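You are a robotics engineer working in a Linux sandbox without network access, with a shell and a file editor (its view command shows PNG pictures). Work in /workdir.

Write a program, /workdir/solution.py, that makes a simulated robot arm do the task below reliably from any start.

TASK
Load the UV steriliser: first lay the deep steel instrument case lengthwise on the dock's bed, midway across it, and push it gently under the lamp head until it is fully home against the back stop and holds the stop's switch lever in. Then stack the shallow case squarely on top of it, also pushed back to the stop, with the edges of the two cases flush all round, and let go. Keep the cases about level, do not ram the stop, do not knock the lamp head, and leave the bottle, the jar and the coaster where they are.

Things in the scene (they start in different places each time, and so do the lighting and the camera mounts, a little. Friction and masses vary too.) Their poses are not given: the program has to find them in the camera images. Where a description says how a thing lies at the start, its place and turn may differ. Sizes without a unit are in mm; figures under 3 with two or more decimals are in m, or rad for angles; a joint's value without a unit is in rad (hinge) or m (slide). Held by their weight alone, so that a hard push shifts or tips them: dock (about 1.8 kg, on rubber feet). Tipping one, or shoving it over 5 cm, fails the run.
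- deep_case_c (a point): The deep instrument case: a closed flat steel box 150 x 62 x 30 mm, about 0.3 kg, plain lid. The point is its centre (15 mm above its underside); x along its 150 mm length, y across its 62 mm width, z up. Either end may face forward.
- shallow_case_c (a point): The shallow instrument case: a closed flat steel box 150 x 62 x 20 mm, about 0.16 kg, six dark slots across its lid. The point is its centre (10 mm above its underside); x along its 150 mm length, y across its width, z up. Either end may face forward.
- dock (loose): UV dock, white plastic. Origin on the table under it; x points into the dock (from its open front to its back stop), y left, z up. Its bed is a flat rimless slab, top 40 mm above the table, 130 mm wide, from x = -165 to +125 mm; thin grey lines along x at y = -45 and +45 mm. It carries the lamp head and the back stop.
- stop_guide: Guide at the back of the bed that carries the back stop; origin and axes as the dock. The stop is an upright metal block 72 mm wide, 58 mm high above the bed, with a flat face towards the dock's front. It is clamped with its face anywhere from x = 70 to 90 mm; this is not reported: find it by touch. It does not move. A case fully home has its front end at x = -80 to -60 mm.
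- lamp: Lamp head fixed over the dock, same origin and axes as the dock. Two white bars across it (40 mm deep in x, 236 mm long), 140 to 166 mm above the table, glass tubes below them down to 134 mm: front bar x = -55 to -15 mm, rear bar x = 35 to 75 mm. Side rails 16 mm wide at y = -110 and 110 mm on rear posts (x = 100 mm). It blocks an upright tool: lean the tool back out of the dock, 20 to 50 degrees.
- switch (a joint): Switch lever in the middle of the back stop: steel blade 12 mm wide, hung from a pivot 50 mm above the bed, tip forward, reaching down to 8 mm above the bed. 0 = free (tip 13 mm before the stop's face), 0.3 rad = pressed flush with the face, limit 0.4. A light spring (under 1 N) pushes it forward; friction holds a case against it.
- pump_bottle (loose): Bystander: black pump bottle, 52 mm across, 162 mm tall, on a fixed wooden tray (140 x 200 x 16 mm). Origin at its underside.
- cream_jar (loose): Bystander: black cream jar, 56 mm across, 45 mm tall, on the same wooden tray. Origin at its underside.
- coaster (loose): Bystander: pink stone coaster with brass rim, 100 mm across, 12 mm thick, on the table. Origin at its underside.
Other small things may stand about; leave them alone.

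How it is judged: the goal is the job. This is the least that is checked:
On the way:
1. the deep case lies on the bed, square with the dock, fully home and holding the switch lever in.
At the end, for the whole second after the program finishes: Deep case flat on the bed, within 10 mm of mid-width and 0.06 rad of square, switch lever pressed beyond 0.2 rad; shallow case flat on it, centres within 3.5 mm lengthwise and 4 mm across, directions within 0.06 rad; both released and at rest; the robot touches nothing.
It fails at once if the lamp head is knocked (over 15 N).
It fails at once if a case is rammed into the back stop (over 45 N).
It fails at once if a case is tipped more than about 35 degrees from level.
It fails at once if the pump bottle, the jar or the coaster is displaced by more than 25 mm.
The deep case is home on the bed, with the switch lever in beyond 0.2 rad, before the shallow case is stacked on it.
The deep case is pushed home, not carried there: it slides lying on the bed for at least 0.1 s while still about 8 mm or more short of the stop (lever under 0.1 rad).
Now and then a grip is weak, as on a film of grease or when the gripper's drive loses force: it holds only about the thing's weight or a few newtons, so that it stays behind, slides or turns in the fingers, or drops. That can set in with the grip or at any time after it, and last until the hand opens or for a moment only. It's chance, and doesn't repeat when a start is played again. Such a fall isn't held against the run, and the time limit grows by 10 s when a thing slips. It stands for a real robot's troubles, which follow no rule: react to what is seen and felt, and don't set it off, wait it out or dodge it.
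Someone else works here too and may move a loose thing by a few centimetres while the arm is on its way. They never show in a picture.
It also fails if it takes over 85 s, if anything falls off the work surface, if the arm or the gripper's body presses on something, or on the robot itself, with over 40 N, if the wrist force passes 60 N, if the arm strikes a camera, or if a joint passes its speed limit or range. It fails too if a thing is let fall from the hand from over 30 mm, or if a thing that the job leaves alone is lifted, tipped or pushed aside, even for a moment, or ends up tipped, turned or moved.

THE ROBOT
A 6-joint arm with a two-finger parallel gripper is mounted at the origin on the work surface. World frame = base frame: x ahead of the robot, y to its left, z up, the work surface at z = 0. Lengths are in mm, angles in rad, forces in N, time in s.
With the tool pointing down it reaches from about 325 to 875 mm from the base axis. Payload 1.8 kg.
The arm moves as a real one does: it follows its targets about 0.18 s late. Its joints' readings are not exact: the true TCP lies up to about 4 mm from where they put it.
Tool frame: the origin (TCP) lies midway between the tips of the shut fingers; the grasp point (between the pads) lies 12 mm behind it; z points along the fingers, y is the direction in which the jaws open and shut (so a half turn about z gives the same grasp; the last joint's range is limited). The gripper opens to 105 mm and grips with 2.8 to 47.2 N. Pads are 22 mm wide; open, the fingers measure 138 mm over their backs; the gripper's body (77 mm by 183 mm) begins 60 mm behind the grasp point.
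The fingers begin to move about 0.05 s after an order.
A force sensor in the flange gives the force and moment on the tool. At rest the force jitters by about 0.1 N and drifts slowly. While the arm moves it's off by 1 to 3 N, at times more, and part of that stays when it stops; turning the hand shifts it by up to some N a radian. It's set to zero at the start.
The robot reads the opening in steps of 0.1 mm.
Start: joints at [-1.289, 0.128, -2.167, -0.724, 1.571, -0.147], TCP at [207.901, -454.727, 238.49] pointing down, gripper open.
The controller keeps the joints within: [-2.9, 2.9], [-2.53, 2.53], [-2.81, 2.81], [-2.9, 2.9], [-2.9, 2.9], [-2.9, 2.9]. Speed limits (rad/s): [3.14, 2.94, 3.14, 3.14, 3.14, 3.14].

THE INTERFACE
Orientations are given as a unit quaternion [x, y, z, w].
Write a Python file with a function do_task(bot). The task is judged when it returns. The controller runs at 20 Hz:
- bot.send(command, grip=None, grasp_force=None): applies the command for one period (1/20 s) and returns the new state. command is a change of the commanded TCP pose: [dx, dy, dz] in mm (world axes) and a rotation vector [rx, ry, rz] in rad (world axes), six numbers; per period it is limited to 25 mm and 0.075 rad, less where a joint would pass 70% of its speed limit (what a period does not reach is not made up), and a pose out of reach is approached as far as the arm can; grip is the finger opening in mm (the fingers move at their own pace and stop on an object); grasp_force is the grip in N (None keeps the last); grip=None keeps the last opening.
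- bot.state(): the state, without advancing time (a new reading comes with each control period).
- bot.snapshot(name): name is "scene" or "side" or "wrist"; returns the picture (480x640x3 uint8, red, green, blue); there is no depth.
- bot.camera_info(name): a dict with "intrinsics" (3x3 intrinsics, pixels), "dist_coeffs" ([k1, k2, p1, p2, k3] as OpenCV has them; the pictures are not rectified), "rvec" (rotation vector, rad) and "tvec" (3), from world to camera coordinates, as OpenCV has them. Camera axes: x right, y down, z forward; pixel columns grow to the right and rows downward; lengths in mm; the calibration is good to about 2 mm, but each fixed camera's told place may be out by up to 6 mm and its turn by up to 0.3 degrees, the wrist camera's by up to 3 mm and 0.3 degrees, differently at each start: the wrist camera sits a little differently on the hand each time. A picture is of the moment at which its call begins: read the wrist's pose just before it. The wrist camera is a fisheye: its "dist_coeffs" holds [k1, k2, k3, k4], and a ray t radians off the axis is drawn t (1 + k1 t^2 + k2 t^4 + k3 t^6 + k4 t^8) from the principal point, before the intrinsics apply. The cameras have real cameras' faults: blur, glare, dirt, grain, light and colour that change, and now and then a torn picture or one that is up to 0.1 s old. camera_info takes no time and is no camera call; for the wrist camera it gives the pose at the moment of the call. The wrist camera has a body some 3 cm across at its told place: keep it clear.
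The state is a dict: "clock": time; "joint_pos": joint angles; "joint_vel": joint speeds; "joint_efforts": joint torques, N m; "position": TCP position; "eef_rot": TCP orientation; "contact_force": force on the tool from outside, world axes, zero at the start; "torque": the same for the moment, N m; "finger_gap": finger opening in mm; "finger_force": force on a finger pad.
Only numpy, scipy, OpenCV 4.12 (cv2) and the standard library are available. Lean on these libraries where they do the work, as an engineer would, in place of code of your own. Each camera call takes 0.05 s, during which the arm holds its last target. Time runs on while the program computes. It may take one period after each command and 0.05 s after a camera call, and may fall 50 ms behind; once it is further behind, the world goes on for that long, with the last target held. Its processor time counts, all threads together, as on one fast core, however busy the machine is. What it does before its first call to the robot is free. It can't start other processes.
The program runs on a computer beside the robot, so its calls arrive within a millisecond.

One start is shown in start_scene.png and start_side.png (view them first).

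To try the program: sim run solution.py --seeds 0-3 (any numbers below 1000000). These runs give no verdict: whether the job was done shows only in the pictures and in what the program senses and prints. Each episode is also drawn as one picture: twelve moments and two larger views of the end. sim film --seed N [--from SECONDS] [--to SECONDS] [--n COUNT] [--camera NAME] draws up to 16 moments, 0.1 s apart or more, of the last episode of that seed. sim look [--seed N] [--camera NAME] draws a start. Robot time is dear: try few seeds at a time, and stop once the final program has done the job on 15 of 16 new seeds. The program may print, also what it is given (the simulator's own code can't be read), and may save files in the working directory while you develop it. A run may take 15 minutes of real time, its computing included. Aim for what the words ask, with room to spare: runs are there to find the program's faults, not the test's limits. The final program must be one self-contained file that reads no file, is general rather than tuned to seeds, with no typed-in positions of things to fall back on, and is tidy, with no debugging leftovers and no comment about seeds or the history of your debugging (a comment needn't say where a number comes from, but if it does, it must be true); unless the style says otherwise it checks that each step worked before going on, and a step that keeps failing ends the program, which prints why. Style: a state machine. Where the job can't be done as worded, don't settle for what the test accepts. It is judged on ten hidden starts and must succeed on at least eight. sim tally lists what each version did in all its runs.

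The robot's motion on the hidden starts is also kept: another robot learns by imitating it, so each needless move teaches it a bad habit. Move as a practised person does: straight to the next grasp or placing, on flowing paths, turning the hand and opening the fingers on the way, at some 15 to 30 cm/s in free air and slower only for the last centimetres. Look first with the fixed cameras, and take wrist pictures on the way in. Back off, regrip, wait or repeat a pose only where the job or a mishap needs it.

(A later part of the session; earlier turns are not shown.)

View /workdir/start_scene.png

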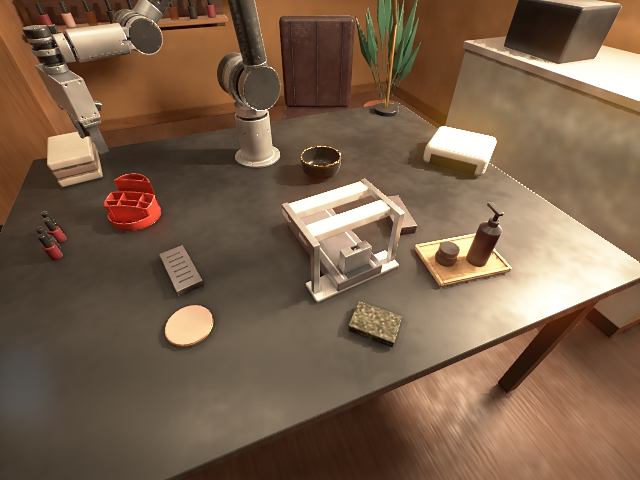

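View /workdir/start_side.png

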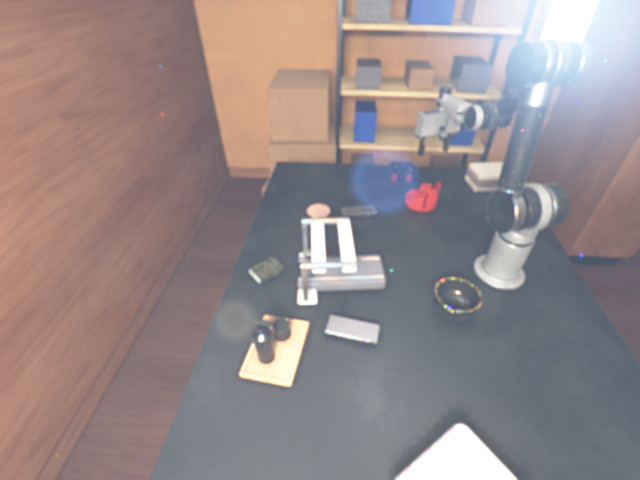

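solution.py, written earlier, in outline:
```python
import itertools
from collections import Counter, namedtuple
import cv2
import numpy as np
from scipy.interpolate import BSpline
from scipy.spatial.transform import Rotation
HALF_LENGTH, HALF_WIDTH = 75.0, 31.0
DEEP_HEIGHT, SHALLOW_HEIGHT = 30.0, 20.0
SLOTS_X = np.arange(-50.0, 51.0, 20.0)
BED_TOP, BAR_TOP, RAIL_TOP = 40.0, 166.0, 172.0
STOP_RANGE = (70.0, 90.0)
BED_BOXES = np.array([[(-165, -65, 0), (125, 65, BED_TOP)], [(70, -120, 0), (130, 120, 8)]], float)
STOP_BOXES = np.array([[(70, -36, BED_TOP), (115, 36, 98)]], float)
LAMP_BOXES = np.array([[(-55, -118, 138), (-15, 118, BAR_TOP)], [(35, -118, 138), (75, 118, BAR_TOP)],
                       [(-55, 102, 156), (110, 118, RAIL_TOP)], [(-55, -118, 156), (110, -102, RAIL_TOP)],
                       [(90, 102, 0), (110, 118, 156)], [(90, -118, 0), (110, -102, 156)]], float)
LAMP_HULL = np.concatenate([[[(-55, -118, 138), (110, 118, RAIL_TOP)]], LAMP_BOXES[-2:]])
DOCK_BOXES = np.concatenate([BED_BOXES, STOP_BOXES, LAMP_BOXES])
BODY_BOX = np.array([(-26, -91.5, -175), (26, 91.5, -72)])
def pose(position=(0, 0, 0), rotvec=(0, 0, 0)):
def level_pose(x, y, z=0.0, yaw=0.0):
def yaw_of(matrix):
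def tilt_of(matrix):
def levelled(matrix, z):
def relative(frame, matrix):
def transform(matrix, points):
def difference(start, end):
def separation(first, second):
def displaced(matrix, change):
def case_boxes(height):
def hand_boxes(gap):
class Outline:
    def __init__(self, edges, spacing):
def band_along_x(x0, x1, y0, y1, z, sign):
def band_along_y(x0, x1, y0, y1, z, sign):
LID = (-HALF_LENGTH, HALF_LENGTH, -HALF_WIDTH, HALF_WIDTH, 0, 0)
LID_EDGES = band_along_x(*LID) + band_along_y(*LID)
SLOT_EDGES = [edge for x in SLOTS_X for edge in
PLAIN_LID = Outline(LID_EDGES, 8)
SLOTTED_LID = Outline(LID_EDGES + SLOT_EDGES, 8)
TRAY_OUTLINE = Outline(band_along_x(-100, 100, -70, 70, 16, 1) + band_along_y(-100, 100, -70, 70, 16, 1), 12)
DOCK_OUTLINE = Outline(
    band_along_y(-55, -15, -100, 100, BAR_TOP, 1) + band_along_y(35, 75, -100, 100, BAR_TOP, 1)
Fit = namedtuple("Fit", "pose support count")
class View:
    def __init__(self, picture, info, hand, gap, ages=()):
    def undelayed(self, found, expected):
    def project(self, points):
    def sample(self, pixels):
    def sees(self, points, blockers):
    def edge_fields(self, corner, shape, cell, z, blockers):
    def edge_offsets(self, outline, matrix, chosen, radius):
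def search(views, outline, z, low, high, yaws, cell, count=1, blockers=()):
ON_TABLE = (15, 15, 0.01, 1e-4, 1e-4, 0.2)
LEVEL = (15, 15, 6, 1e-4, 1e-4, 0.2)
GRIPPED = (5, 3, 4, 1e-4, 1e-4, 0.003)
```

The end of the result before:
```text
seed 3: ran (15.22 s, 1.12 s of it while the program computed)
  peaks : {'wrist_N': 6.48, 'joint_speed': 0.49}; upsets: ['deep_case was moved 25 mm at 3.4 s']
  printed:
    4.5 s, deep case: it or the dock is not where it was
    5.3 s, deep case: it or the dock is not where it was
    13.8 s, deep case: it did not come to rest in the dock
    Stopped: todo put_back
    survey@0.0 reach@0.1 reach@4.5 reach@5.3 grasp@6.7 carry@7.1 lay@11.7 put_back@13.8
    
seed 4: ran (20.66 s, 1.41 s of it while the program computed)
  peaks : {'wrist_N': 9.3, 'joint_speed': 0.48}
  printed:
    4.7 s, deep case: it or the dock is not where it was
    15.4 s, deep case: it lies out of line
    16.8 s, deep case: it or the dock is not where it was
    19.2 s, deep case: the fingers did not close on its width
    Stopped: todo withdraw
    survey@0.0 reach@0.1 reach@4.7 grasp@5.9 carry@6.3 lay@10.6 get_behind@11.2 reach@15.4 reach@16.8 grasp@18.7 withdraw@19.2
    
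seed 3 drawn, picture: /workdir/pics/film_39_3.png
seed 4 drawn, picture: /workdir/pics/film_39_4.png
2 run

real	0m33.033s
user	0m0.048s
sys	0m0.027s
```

```bash
cd /workdir; cat > an.py <<'E'
import pickle,sys
from solution import *
import solution as S
np.set_printoptions(precision=1,suppress=True,linewidth=190,floatmode='fixed')
def hp(s): return pose(s['position'],Rotation.from_quat(s['eef_rot']).as_rotvec())
def load(s): return pickle.load(open(f'data/r{s}.pkl','rb'))
if __name__=='__main__':
  L=load(sys.argv[2]);t0,t1=float(sys.argv[3]),float(sys.argv[4]);ev=int(sys.argv[5]) if len(sys.argv)>5 else 1
  if sys.argv[1]=='s':
    D=L['ev'][-1][2];cmd=L['pics'][0]['state']['position'].copy()
    for k,(st,c,g,r) in enumerate(L['steps']):
        cmd=cmd+c[:3]
        if t0<=r['clock']<=t1 and k%ev==0:
            H=relative(D,hp(r));print('%.2f %-6s'%(r['clock'],st[:6]),H[:3,3],'l%.0f'%np.degrees(np.arcsin(H[0,2])),'c',D[:3,:3].T@c[:3],'lag',D[:3,:3].T@(cmd-r['position']),'F',D[:3,:3].T@r['contact_force'],'g%.1f f%.0f'%(r['finger_gap'],r['finger_force']))
  else:
    out=[]
    for p in [p for p in L['pics'] if t0<=p['state']['clock']<=t1][::ev]:
        v=View(p['im'],p['info'],hp(p['state']),p['state']['finger_gap']);im=p['im'][:,:,::-1].copy();o=''
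        for nm in sorted({f[0] for f in p['fits']}):
            f=max((f for f in p['fits'] if f[0]==nm),key=lambda f:evidence(Fit(*f[2])));T=f[2][0];P=transform(T,getattr(S,nm).points)
            for u in v.project(P)[v.sees(P,f[3])]: cv2.circle(im,tuple(np.rint(u).astype(int).tolist()),1,(0,255,0) if 'DOCK' in nm else (0,0,255),-1)
            o+=' | %s %s yaw%.1f tilt%.0f s%.2f n%d'%(nm[:5],T[:3,3],np.degrees(yaw_of(T)),np.degrees(tilt_of(T)),*f[2][1:])
        lab='%.2f %s'%(p['state']['clock'],p['st']);print(lab,o);cv2.putText(im,lab,(200,390),0,.7,(0,255,255),2);out.append(im[:400])
    out=out[:12]
    while len(out)%3: out.append(0*out[0])
    cv2.imwrite('pics/an.png',np.vstack([np.hstack(out[i:i+3]) for i in range(0,len(out),3)]))
E
python3 an.py p 3 1 13; python3 an.py s 3 9 14 2; python3 an.py p 4 1 19;python3 an.py p 4 1 19 2 >/dev/null; python3 an.py s 4 10.4 15.5 2
```

View /workdir/pics/an.png

```text
3.82 reach  | DOCK_ [602.1 -42.5   1.6] yaw1.7 tilt0 s0.69 n209 | PLAIN [409.2 339.2  34.8] yaw9.6 tilt0 s1.00 n33
4.20 reach  | DOCK_ [602.6 -39.9   0.9] yaw2.1 tilt0 s0.68 n235 | PLAIN [409.1 339.0  35.4] yaw9.9 tilt0 s1.00 n32
4.48 reach  | DOCK_ [602.7 -41.9   0.8] yaw2.0 tilt0 s0.76 n237 | PLAIN [409.8 341.1  31.3] yaw9.5 tilt0 s1.00 n33
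5.23 reach  | DOCK_ [620.8 -56.3  -5.6] yaw1.4 tilt0 s0.76 n205 | PLAIN [410.2 341.1  30.1] yaw9.4 tilt0 s1.00 n32
5.75 reach  | DOCK_ [622.2 -47.5  -1.4] yaw1.3 tilt0 s0.76 n175 | PLAIN [410.2 341.1  30.6] yaw9.3 tilt0 s1.00 n32
6.20 reach  | DOCK_ [622.7 -56.3  -5.7] yaw1.6 tilt0 s0.76 n200 | PLAIN [410.1 341.2  30.3] yaw9.3 tilt0 s1.00 n32
7.05 grasp  | PLAIN [410.3 340.3  30.5] yaw-170.7 tilt0 s0.97 n30
7.61 carry  | DOCK_ [602.6 -37.7   2.6] yaw1.9 tilt0 s0.71 n154 | PLAIN [409.1 338.4  38.6] yaw-170.2 tilt0 s1.00 n27
8.07 carry  | DOCK_ [599.0 -41.0   3.1] yaw1.1 tilt0 s0.80 n167 | PLAIN [415.6 280.3  68.2] yaw-156.4 tilt1 s1.00 n27
8.47 carry  | DOCK_ [599.8 -43.3   2.5] yaw1.1 tilt0 s0.88 n127 | PLAIN [417.1 236.6  71.6] yaw-132.9 tilt0 s1.00 n27
8.82 carry  | DOCK_ [603.8 -41.8   1.4] yaw0.5 tilt0 s0.87 n78 | PLAIN [419.4 207.6  73.2] yaw-112.1 tilt1 s0.96 n27
9.22 carry  | DOCK_ [604.8 -41.3  -1.8] yaw6.3 tilt0 s0.60 n15 | PLAIN [419.8 176.9  74.0] yaw-88.2 tilt0 s1.00 n27
9.67 carry  | DOCK_ [603.8 -41.8   0.0] yaw0.5 tilt0 s0.00 n0 | PLAIN [423.1 148.6  75.2] yaw-64.5 tilt1 s1.00 n27
10.12 carry  | DOCK_ [603.8 -41.8   0.0] yaw0.5 tilt0 s0.00 n0 | PLAIN [426.4 117.7  76.4] yaw-40.5 tilt1 s1.00 n27
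10.57 carry  | DOCK_ [603.8 -41.8   0.0] yaw0.5 tilt0 s0.00 n0 | PLAIN [431.6  87.5  78.8] yaw-18.2 tilt1 s1.00 n27
11.03 carry  | DOCK_ [603.8 -41.8   0.0] yaw0.5 tilt0 s0.00 n0 | PLAIN [435.4 107.1  81.2] yaw-10.2 tilt3 s1.00 n27
11.82 lay  | DOCK_ [601.7 -43.2   0.3] yaw2.2 tilt0 s1.00 n13 | PLAIN [452.0 101.5  81.2] yaw-9.2 tilt6 s1.00 n27
9.07 carry  [-184.9  233.9   58.2] l3 c [ 0.4 -3.5  0.2] lag [  5.7 -13.5   2.1] F [-3.1 -0.7 -4.7] g61.8 f42
9.17 carry  [-183.7  226.1   58.8] l0 c [ 0.3 -3.6  0.1] lag [  5.0 -12.8   1.8] F [-2.3 -1.7 -2.8] g61.8 f42
9.37 carry  [-180.4  213.5   62.8] l-3 c [ 0.4 -4.9  0.2] lag [ 2.4 -8.7 -1.9] F [-3.6 -2.4 -3.3] g61.8 f42
9.47 carry  [-181.8  209.5   61.1] l-5 c [ 0.3 -4.9  0.1] lag [  4.4 -14.6   0.1] F [-3.5 -2.7 -2.9] g61.8 f42
9.57 carry  [-182.3  202.1   59.3] l-7 c [ 0.2 -3.8  0.1] lag [  5.3 -14.6   2.1] F [-2.7 -4.1 -2.9] g61.8 f42
9.67 carry  [-180.7  194.2   60.8] l-9 c [ 0.2 -3.9  0.1] lag [  4.1 -14.4   0.9] F [-2.6 -3.6 -3.1] g61.8 f42
9.87 carry  [-179.3  182.4   62.5] l-12 c [ 0.4 -5.5  0.1] lag [  3.5 -13.5  -0.5] F [-2.5 -2.4 -3.2] g61.8 f42
9.97 carry  [-180.4  175.5   60.8] l-14 c [ 0.3 -4.2  0.1] lag [  5.2 -16.3   1.4] F [-2.7 -4.2 -5.7] g61.8 f42
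10.07 carry  [-179.3  166.9   61.1] l-16 c [ 0.3 -4.5  0.1] lag [  4.7 -16.5   1.3] F [-1.8 -1.8 -4.4] g61.8 f42
10.27 carry  [-177.4  151.5   62.4] l-18 c [ 0.6 -6.6  0.2] lag [  3.6 -12.4   0.3] F [-0.9 -4.3 -3.4] g61.8 f42
10.37 carry  [-177.7  145.0   62.0] l-19 c [ 0.6 -7.3  0.2] lag [  5.2 -20.2   1.1] F [-3.8 -1.9 -4.8] g61.8 f42
10.47 carry  [-176.9  135.4   62.0] l-20 c [ 0.6 -6.6  0.2] lag [  5.4 -23.2   1.4] F [-2.4 -3.7 -5.0] g61.8 f42
10.57 carry  [-174.4  130.6   63.0] l-21 c [ 0.9 -8.5  0.2] lag [  4.6 -34.2   0.8] F [-1.5 -4.9 -4.4] g61.8 f42
10.78 carry  [-171.2  145.1   66.6] l-21 c [ 0.1 -0.5  0.0] lag [  1.5 -49.4  -2.7] F [-1.7 -2.9 -5.1] g61.8 f42
10.88 carry  [-170.3  147.9   67.0] l-21 c [ 0.1 -0.8  0.0] lag [  0.9 -53.7  -3.0] F [-1.0 -3.8 -3.8] g61.8 f42
10.97 carry  [-170.3  148.9   66.0] l-21 c [ 0.2 -1.1  0.0] lag [  1.3 -56.7  -2.0] F [-0.9 -3.8 -4.0] g61.8 f42
11.18 carry  [-170.0  149.2   65.0] l-22 c [ 0.3 -1.3  0.0] lag [  1.6 -59.5  -0.9] F [-1.1 -3.8 -4.0] g61.8 f42
11.28 carry  [-169.7  149.2   65.0] l-22 c [ 0.4 -1.3  0.0] lag [  2.1 -62.1  -0.8] F [-1.3 -3.7 -4.1] g61.8 f42
11.38 carry  [-169.2  148.8   65.0] l-22 c [ 0.6 -1.3  0.0] lag [  2.6 -64.4  -0.9] F [-1.2 -3.4 -3.8] g61.8 f42
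11.47 carry  [-168.3  148.4   65.1] l-22 c [ 0.6 -1.2  0.0] lag [  3.1 -66.4  -0.9] F [-1.8 -3.4 -4.3] g61.8 f42
11.57 carry  [-167.3  147.9   65.1] l-22 c [ 0.6 -1.2 -0.0] lag [  3.3 -68.4  -0.9] F [-1.7 -3.3 -3.8] g61.8 f42
11.68 carry  [-166.3  147.5   65.1] l-22 c [ 10.9 -20.3  -0.2] lag [ 13.7 -89.4  -1.1] F [-1.9 -3.7 -3.9] g61.8 f42
11.78 lay    [-160.6  145.0   65.4] l-22 c [ 10.8 -20.3  -1.1] lag [  29.8 -127.4   -3.1] F [-3.3 -3.9 -4.3] g61.8 f42
11.93 lay    [-138.1  137.8   64.2] l-21 c [ 0.0 -0.1  0.0] lag [  16.8 -138.2   -3.8] F [ 0.7 -3.3 -2.7] g61.8 f42
12.03 lay    [-130.8  134.5   60.9] l-22 c [ 0.0 -0.1 -0.4] lag [   9.5 -135.3   -1.3] F [-0.6 -3.7 -4.4] g61.8 f42
12.12 lay    [-128.3  131.5   59.9] l-22 c [-0.0 -0.1 -0.4] lag [   7.0 -132.5   -1.1] F [-1.0 -3.3 -3.7] g61.8 f42
12.22 lay    [-126.7  129.3   60.3] l-21 c [-0.0 -0.1 -0.4] lag [   5.4 -130.7   -2.2] F [-1.6 -3.5 -3.2] g61.8 f42
12.32 lay    [-126.4  128.1   59.8] l-22 c [ 0.0 -0.1 -0.4] lag [   5.2 -129.7   -2.6] F [-0.8 -2.5 -3.6] g61.8 f42
12.43 lay    [-126.8  127.1   58.6] l-22 c [ 0.0 -0.1 -0.4] lag [   5.6 -129.1   -2.2] F [-1.0 -4.0 -3.7] g61.8 f42
12.53 lay    [-127.3  126.7   57.4] l-22 c [-0.0 -0.1 -0.4] lag [   6.1 -128.9   -1.7] F [-1.8 -3.5 -3.7] g61.8 f42
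12.62 lay    [-126.3  126.4   56.8] l-22 c [ 0.0  0.0 -0.4] lag [   5.1 -128.8   -2.0] F [-1.0 -3.9 -3.9] g61.8 f42
12.72 lay    [-125.6  126.4   56.3] l-22 c [ 0.0  0.0 -0.4] lag [   4.4 -128.7   -2.3] F [-1.1 -3.3 -3.6] g61.8 f42
12.82 lay    [-125.1  126.4   55.7] l-21 c [ 0.0  0.0 -0.4] lag [   3.9 -128.7   -2.5] F [-2.8 -3.3 -2.6] g61.8 f42
12.93 lay    [-124.8  126.4   55.1] l-21 c [ 0.0  0.0 -0.4] lag [   3.6 -128.7   -2.7] F [-6.5 -2.4 -0.3] g61.8 f42
13.03 lay    [-124.5  126.4   54.5] l-21 c [ 0.0  0.0 -0.4] lag [   3.3 -128.7   -2.9] F [-7.1 -1.9  0.8] g61.8 f42
13.12 lay    [-124.3  126.4   53.9] l-21 c [ 0.0  0.0 -0.4] lag [   3.1 -128.7   -3.0] F [-7.8 -2.3  0.9] g61.8 f42
13.22 lay    [-124.1  126.4   53.1] l-21 c [ 0.0  0.0 -0.4] lag [   2.9 -128.7   -3.1] F [-7.6 -2.1  0.7] g61.8 f42
13.32 lay    [-123.9  126.4   52.4] l-21 c [ 0.0  0.0 -0.4] lag [   2.7 -128.8   -3.2] F [-7.6 -1.9  0.7] g61.8 f42
13.43 lay    [-123.7  126.4   51.7] l-21 c [ 0.0  0.0 -0.4] lag [   2.5 -128.8   -3.3] F [-7.5 -2.2  0.7] g61.8 f42
13.53 lay    [-123.5  126.5   51.0] l-21 c [ 0.0  0.0 -0.4] lag [   2.3 -128.8   -3.4] F [-7.2 -2.1  0.4] g61.8 f42
13.62 lay    [-123.3  126.5   50.3] l-21 c [ 0.0  0.0 -0.4] lag [   2.1 -128.8   -3.5] F [-7.1 -2.3  0.3] g61.8 f42
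13.72 lay    [-123.1  126.5   49.6] l-21 c [ 0.0  0.0 -0.4] lag [   1.9 -128.8   -3.6] F [-7.5 -2.0  0.7] g61.8 f42
3.97 reach  | DOCK_ [637.8 -75.4   2.1] yaw-9.5 tilt0 s0.75 n182 | PLAIN [593.0 310.6  33.7] yaw16.6 tilt0 s1.00 n54
4.33 reach  | DOCK_ [638.9 -74.7   1.1] yaw-9.4 tilt0 s0.69 n189 | PLAIN [593.2 310.5  34.3] yaw16.4 tilt0 s1.00 n54
4.64 reach  | DOCK_ [638.5 -85.3  -0.8] yaw-9.4 tilt0 s0.71 n180 | PLAIN [594.0 311.4  30.3] yaw16.3 tilt0 s1.00 n40
5.47 reach  | DOCK_ [639.2 -83.0  -2.9] yaw-9.4 tilt0 s0.66 n121 | PLAIN [593.7 311.5  29.5] yaw16.2 tilt0 s0.97 n32
6.28 grasp  | PLAIN [594.1 310.5  28.9] yaw-163.8 tilt0 s0.97 n30
6.87 carry  | DOCK_ [650.6 -76.8   0.1] yaw-9.8 tilt0 s0.65 n110 | PLAIN [590.9 308.9  37.5] yaw-163.1 tilt0 s1.00 n28
7.33 carry  | DOCK_ [636.5 -77.4  -0.3] yaw-11.1 tilt0 s0.78 n120 | PLAIN [574.1 251.4  63.4] yaw-149.0 tilt1 s0.96 n27
7.73 carry  | DOCK_ [640.1 -72.7   0.2] yaw-9.8 tilt0 s0.85 n47 | PLAIN [559.7 208.9  71.4] yaw-125.9 tilt1 s0.93 n27
8.13 carry  | DOCK_ [637.0 -74.4   0.0] yaw-10.3 tilt0 s1.00 n7 | PLAIN [547.0 175.8  73.1] yaw-102.2 tilt1 s1.00 n27
8.53 carry  | DOCK_ [636.5 -77.4   0.0] yaw-11.1 tilt0 s0.00 n0 | PLAIN [532.5 145.2  72.7] yaw-78.5 tilt0 s1.00 n27
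9.01 carry  | DOCK_ [636.5 -77.4   0.0] yaw-11.1 tilt0 s0.00 n0 | PLAIN [521.5 113.2  73.5] yaw-54.8 tilt0 s1.00 n27
9.47 carry  | DOCK_ [636.5 -77.4   0.0] yaw-11.1 tilt0 s0.00 n0 | PLAIN [508.7  75.3  75.6] yaw-30.6 tilt2 s1.00 n28
9.94 carry  | DOCK_ [636.4 -76.2  -0.4] yaw-9.2 tilt0 s1.00 n10 | PLAIN [498.4  54.8  81.6] yaw-16.8 tilt4 s1.00 n28
10.74 lay  | DOCK_ [636.7 -77.4   0.0] yaw-10.0 tilt0 s1.00 n7 | PLAIN [493.1  50.3  80.2] yaw-16.2 tilt5 s1.00 n27
15.34 get_behind  | DOCK_ [ 641.5 -105.8   -3.4] yaw-9.0 tilt0 s0.91 n138 | PLAIN [494.0  63.9  63.8] yaw-12.7 tilt0 s0.73 n52
16.01 reach  | DOCK_ [ 641.6 -105.4   -2.6] yaw-9.3 tilt0 s0.78 n150 | PLAIN [493.9  64.3  68.7] yaw-12.8 tilt0 s0.75 n51
16.36 reach  | DOCK_ [ 641.5 -103.9   -2.3] yaw-9.0 tilt0 s0.80 n177 | PLAIN [504.3  62.3  68.1] yaw-12.7 tilt0 s0.66 n50
16.71 reach  | DOCK_ [ 641.8 -102.4   -0.9] yaw-8.8 tilt0 s0.69 n187 | PLAIN [514.6  55.3  52.8] yaw-12.6 tilt0 s0.97 n39
17.27 reach  | DOCK_ [ 641.7 -102.7   -0.3] yaw-9.0 tilt0 s0.63 n175 | PLAIN [507.9  65.1  73.0] yaw-12.7 tilt0 s0.85 n40
17.81 reach  | DOCK_ [ 641.5 -103.4   -2.9] yaw-8.4 tilt0 s0.76 n185 | PLAIN [509.2  64.7  76.4] yaw-12.6 tilt0 s0.87 n38
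10.49 carry  [-172.7  129.0   66.2] l-22 c [ 0.5 -0.5 -0.0] lag [  8.8 -67.6  -0.9] F [ 4.8  8.4 -2.4] g61.8 f42
10.59 carry  [-173.1  128.8   66.1] l-22 c [ 0.5 -0.4 -0.0] lag [ 10.1 -68.3  -0.8] F [ 4.7  8.7 -2.7] g61.8 f42
10.69 lay    [-173.2  128.7   66.1] l-22 c [ 0.5 -0.4 -0.1] lag [ 11.2 -69.0  -0.9] F [ 4.4  8.5 -3.1] g61.8 f42
10.84 lay    [-169.4  128.8   67.9] l-21 c [ 0.5 -0.4 -0.1] lag [  8.3 -70.0  -2.9] F [ 5.0  8.3 -2.6] g61.8 f42
10.94 lay    [-166.9  128.4   67.4] l-22 c [ 14.4 -13.4  -2.8] lag [ 37.0 -98.5  -7.9] F [ 2.9 10.2 -2.6] g61.8 f42
11.04 lay    [-152.1  122.5   65.8] l-21 c [-0.0 -0.1 -0.4] lag [ 22.2 -92.9  -7.2] F [ 5.2  9.8 -1.5] g61.8 f42
11.14 lay    [-142.9  116.8   61.0] l-22 c [-0.0 -0.1 -0.4] lag [ 13.0 -87.5  -3.1] F [ 6.0  8.6 -2.4] g61.8 f42
11.24 get_be [-140.9  114.3   58.2] l-22 c [0.0 0.0 1.7] lag [ 11.0 -85.2   0.9] F [-3.3 11.1  1.9] g61.8 f42
11.34 get_be [-139.9  113.4   58.3] l-22 c [0.0 0.0 0.0] lag [ 10.0 -84.3   0.8] F [-4.3  9.6  2.9] g72.1 f0
11.44 get_be [-139.3  113.2   58.7] l-22 c [-1.3  1.3 -0.1] lag [  7.6 -82.3   0.3] F [-2.8  9.2  3.4] g75.6 f0
11.54 get_be [-139.3  113.2   58.7] l-22 c [-3.8  3.8 -0.3] lag [  1.2 -75.9  -0.3] F [-2.8  8.9  4.2] g76.0 f0
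11.64 get_be [-139.8  113.4   58.4] l-22 c [-0.1  0.1 -0.0] lag [  1.6 -75.9  -0.0] F [ 5.7  8.4 -0.3] g76.0 f0
11.74 get_be [-142.7  114.5   56.9] l-22 c [-0.1  0.1 -0.0] lag [  4.3 -76.8   1.5] F [ 5.1  9.3 -0.4] g76.0 f0
11.84 get_be [-144.4  115.7   57.1] l-22 c [-0.2  0.2 -0.0] lag [  5.6 -77.6   1.2] F [ 5.2  8.0 -0.4] g76.0 f0
11.94 get_be [-145.0  117.5   58.3] l-22 c [-2.5  2.5 -0.2] lag [  3.6 -76.8  -0.2] F [5.5 8.1 0.5] g76.0 f0
12.04 get_be [-146.9  121.6   58.7] l-22 c [-2.2  2.2 -0.2] lag [  0.8 -76.2  -1.0] F [ 6.0  7.0 -0.4] g76.0 f0
12.14 get_be [-151.2  128.6   58.2] l-21 c [-2.0  2.0 -0.2] lag [  1.0 -79.2  -0.9] F [ 6.4  8.0 -0.3] g76.0 f0
12.24 get_be [-155.3  133.5   57.9] l-21 c [-1.8  1.8 -0.2] lag [  1.5 -80.4  -1.0] F [ 7.1  9.6 -0.9] g76.0 f0
12.34 get_be [-159.0  137.3   57.7] l-20 c [-1.6  1.6 -0.1] lag [  1.9 -80.8  -1.0] F [8.4 6.7 1.3] g76.0 f1
12.44 get_be [-162.2  140.6   57.5] l-18 c [-1.4  1.5 -0.1] lag [  2.1 -81.2  -1.1] F [ 7.2  6.7 -0.5] g76.0 f0
12.54 get_be [-165.3  143.8   57.3] l-16 c [-1.3  1.3 -0.1] lag [  2.5 -81.6  -1.2] F [ 8.4  5.9 -0.4] g76.0 f0
12.64 get_be [-167.4  148.0   59.0] l-14 c [-1.2  1.2 -0.1] lag [  2.1 -83.3  -3.1] F [ 8.7 11.8 -0.3] g76.0 f0
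12.74 get_be [-168.2  150.9   61.9] l-11 c [-1.2  1.2 -0.1] lag [  0.6 -83.8  -6.3] F [ 5.7 14.4  2.7] g76.0 f0
12.84 get_be [-170.1  152.5   62.2] l-8 c [-1.1  1.1 -0.1] lag [  0.2 -83.1  -6.8] F [9.0 4.9 0.2] g76.0 f0
12.94 get_be [-172.6  153.9   61.4] l-5 c [-0.8  0.8 -0.1] lag [  0.8 -82.8  -6.1] F [ 8.8  2.7 -0.8] g76.0 f0
13.04 get_be [-175.1  155.7   60.5] l-2 c [-0.8  0.8 -0.1] lag [  1.7 -82.9  -5.3] F [9.7 3.1 0.1] g76.0 f0
13.14 get_be [-177.0  157.5   60.2] l0 c [-0.8  0.8 -0.1] lag [  1.9 -83.0  -5.2] F [ 9.2  2.8 -0.9] g76.0 f0
13.24 get_be [-178.4  158.5   60.2] l3 c [-0.8  0.8 -0.1] lag [  1.7 -82.2  -5.4] F [ 8.6  3.1 -0.5] g76.0 f0
13.34 get_be [-179.5  158.5   60.3] l5 c [-0.8  0.9 -0.1] lag [  1.1 -80.6  -5.6] F [6.4 2.3 1.1] g76.0 f0
13.44 get_be [-180.6  158.7   60.3] l8 c [-0.9  0.9 -0.1] lag [  0.4 -79.1  -5.8] F [9.5 1.6 1.1] g76.0 f0
13.54 get_be [-182.3  159.9   59.9] l10 c [-0.9  0.9 -0.1] lag [  0.4 -78.5  -5.5] F [ 9.0  0.6 -0.9] g76.0 f0
13.64 get_be [-184.2  161.5   59.5] l13 c [-0.9  0.9 -0.1] lag [  0.4 -78.3  -5.3] F [ 6.9  0.9 -0.5] g76.0 f0
13.74 get_be [-186.1  163.3   59.1] l15 c [-0.9  0.9 -0.1] lag [  0.5 -78.2  -5.1] F [ 7.1 -1.3 -0.3] g76.0 f0
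13.84 get_be [-188.1  165.2   58.7] l17 c [-1.0  1.0 -0.1] lag [  0.5 -78.1  -4.8] F [ 8.1 -1.0  0.3] g76.0 f0
13.94 get_be [-190.2  167.1   58.3] l19 c [-1.0  1.0 -0.1] lag [  0.5 -78.0  -4.6] F [ 6.5 -1.6 -0.8] g76.0 f0
14.04 get_be [-192.3  169.1   57.9] l21 c [-1.1  1.1 -0.1] lag [  0.5 -77.8  -4.5] F [ 6.4  0.6 -0.1] g76.0 f0
14.14 get_be [-194.8  171.3   57.5] l22 c [-1.2  1.2 -0.1] lag [  0.6 -77.5  -4.3] F [ 6.6 -0.2 -0.3] g76.0 f0
14.24 get_be [-197.8  173.5   57.0] l24 c [-1.4  1.4 -0.1] lag [  0.9 -77.1  -4.0] F [ 5.6 -2.2 -0.4] g76.0 f0
14.34 get_be [-201.1  176.0   56.4] l25 c [-1.7  1.7 -0.2] lag [  1.0 -76.3  -3.8] F [ 3.4 -2.8 -1.4] g76.0 f0
14.44 get_be [-204.6  178.8   55.9] l26 c [-2.4  2.4 -0.2] lag [  0.3 -74.9  -3.6] F [ 5.0 -3.5  0.9] g76.0 f0
14.54 get_be [-208.5  182.5   55.5] l26 c [-4.5  4.5 -0.4] lag [ -3.6 -70.8  -3.9] F [ 3.0 -2.6  0.5] g76.0 f0
14.64 get_be [-213.2  189.3   56.0] l27 c [-4.9  4.9 -0.5] lag [ -9.3 -67.0  -5.4] F [ 3.1 -1.8 -0.4] g76.0 f0
14.74 get_be [-220.1  198.7   56.3] l28 c [-2.4  2.4 -0.2] lag [ -8.6 -70.4  -6.3] F [ 2.4 -2.3 -0.8] g76.0 f0
14.84 get_be [-227.9  206.5   55.2] l28 c [-0.5  0.5 -0.0] lag [ -2.3 -76.5  -5.3] F [ 3.3 -1.3 -0.4] g76.0 f0
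14.94 get_be [-232.8  210.5   54.0] l27 c [0.0 0.0 0.0] lag [  2.6 -80.5  -4.1] F [ 2.3 -1.6 -1.0] g76.0 f0
15.04 get_be [-235.3  211.6   52.6] l27 c [0.0 0.0 0.0] lag [  5.1 -81.7  -2.7] F [ 2.8 -2.1 -0.3] g76.0 f0
15.14 get_be [-236.3  211.7   51.7] l27 c [0.0 0.0 0.0] lag [  6.1 -81.8  -1.9] F [ 3.1 -1.6 -0.9] g76.0 f0
15.24 get_be [-236.8  211.7   51.3] l27 c [0.0 0.0 0.0] lag [  6.5 -81.7  -1.4] F [ 3.0 -1.9 -0.5] g76.0 f0
15.34 get_be [-237.1  211.7   51.1] l27 c [0.0 0.0 0.0] lag [  6.8 -81.7  -1.2] F [ 3.2 -1.8 -0.2] g76.0 f0
```

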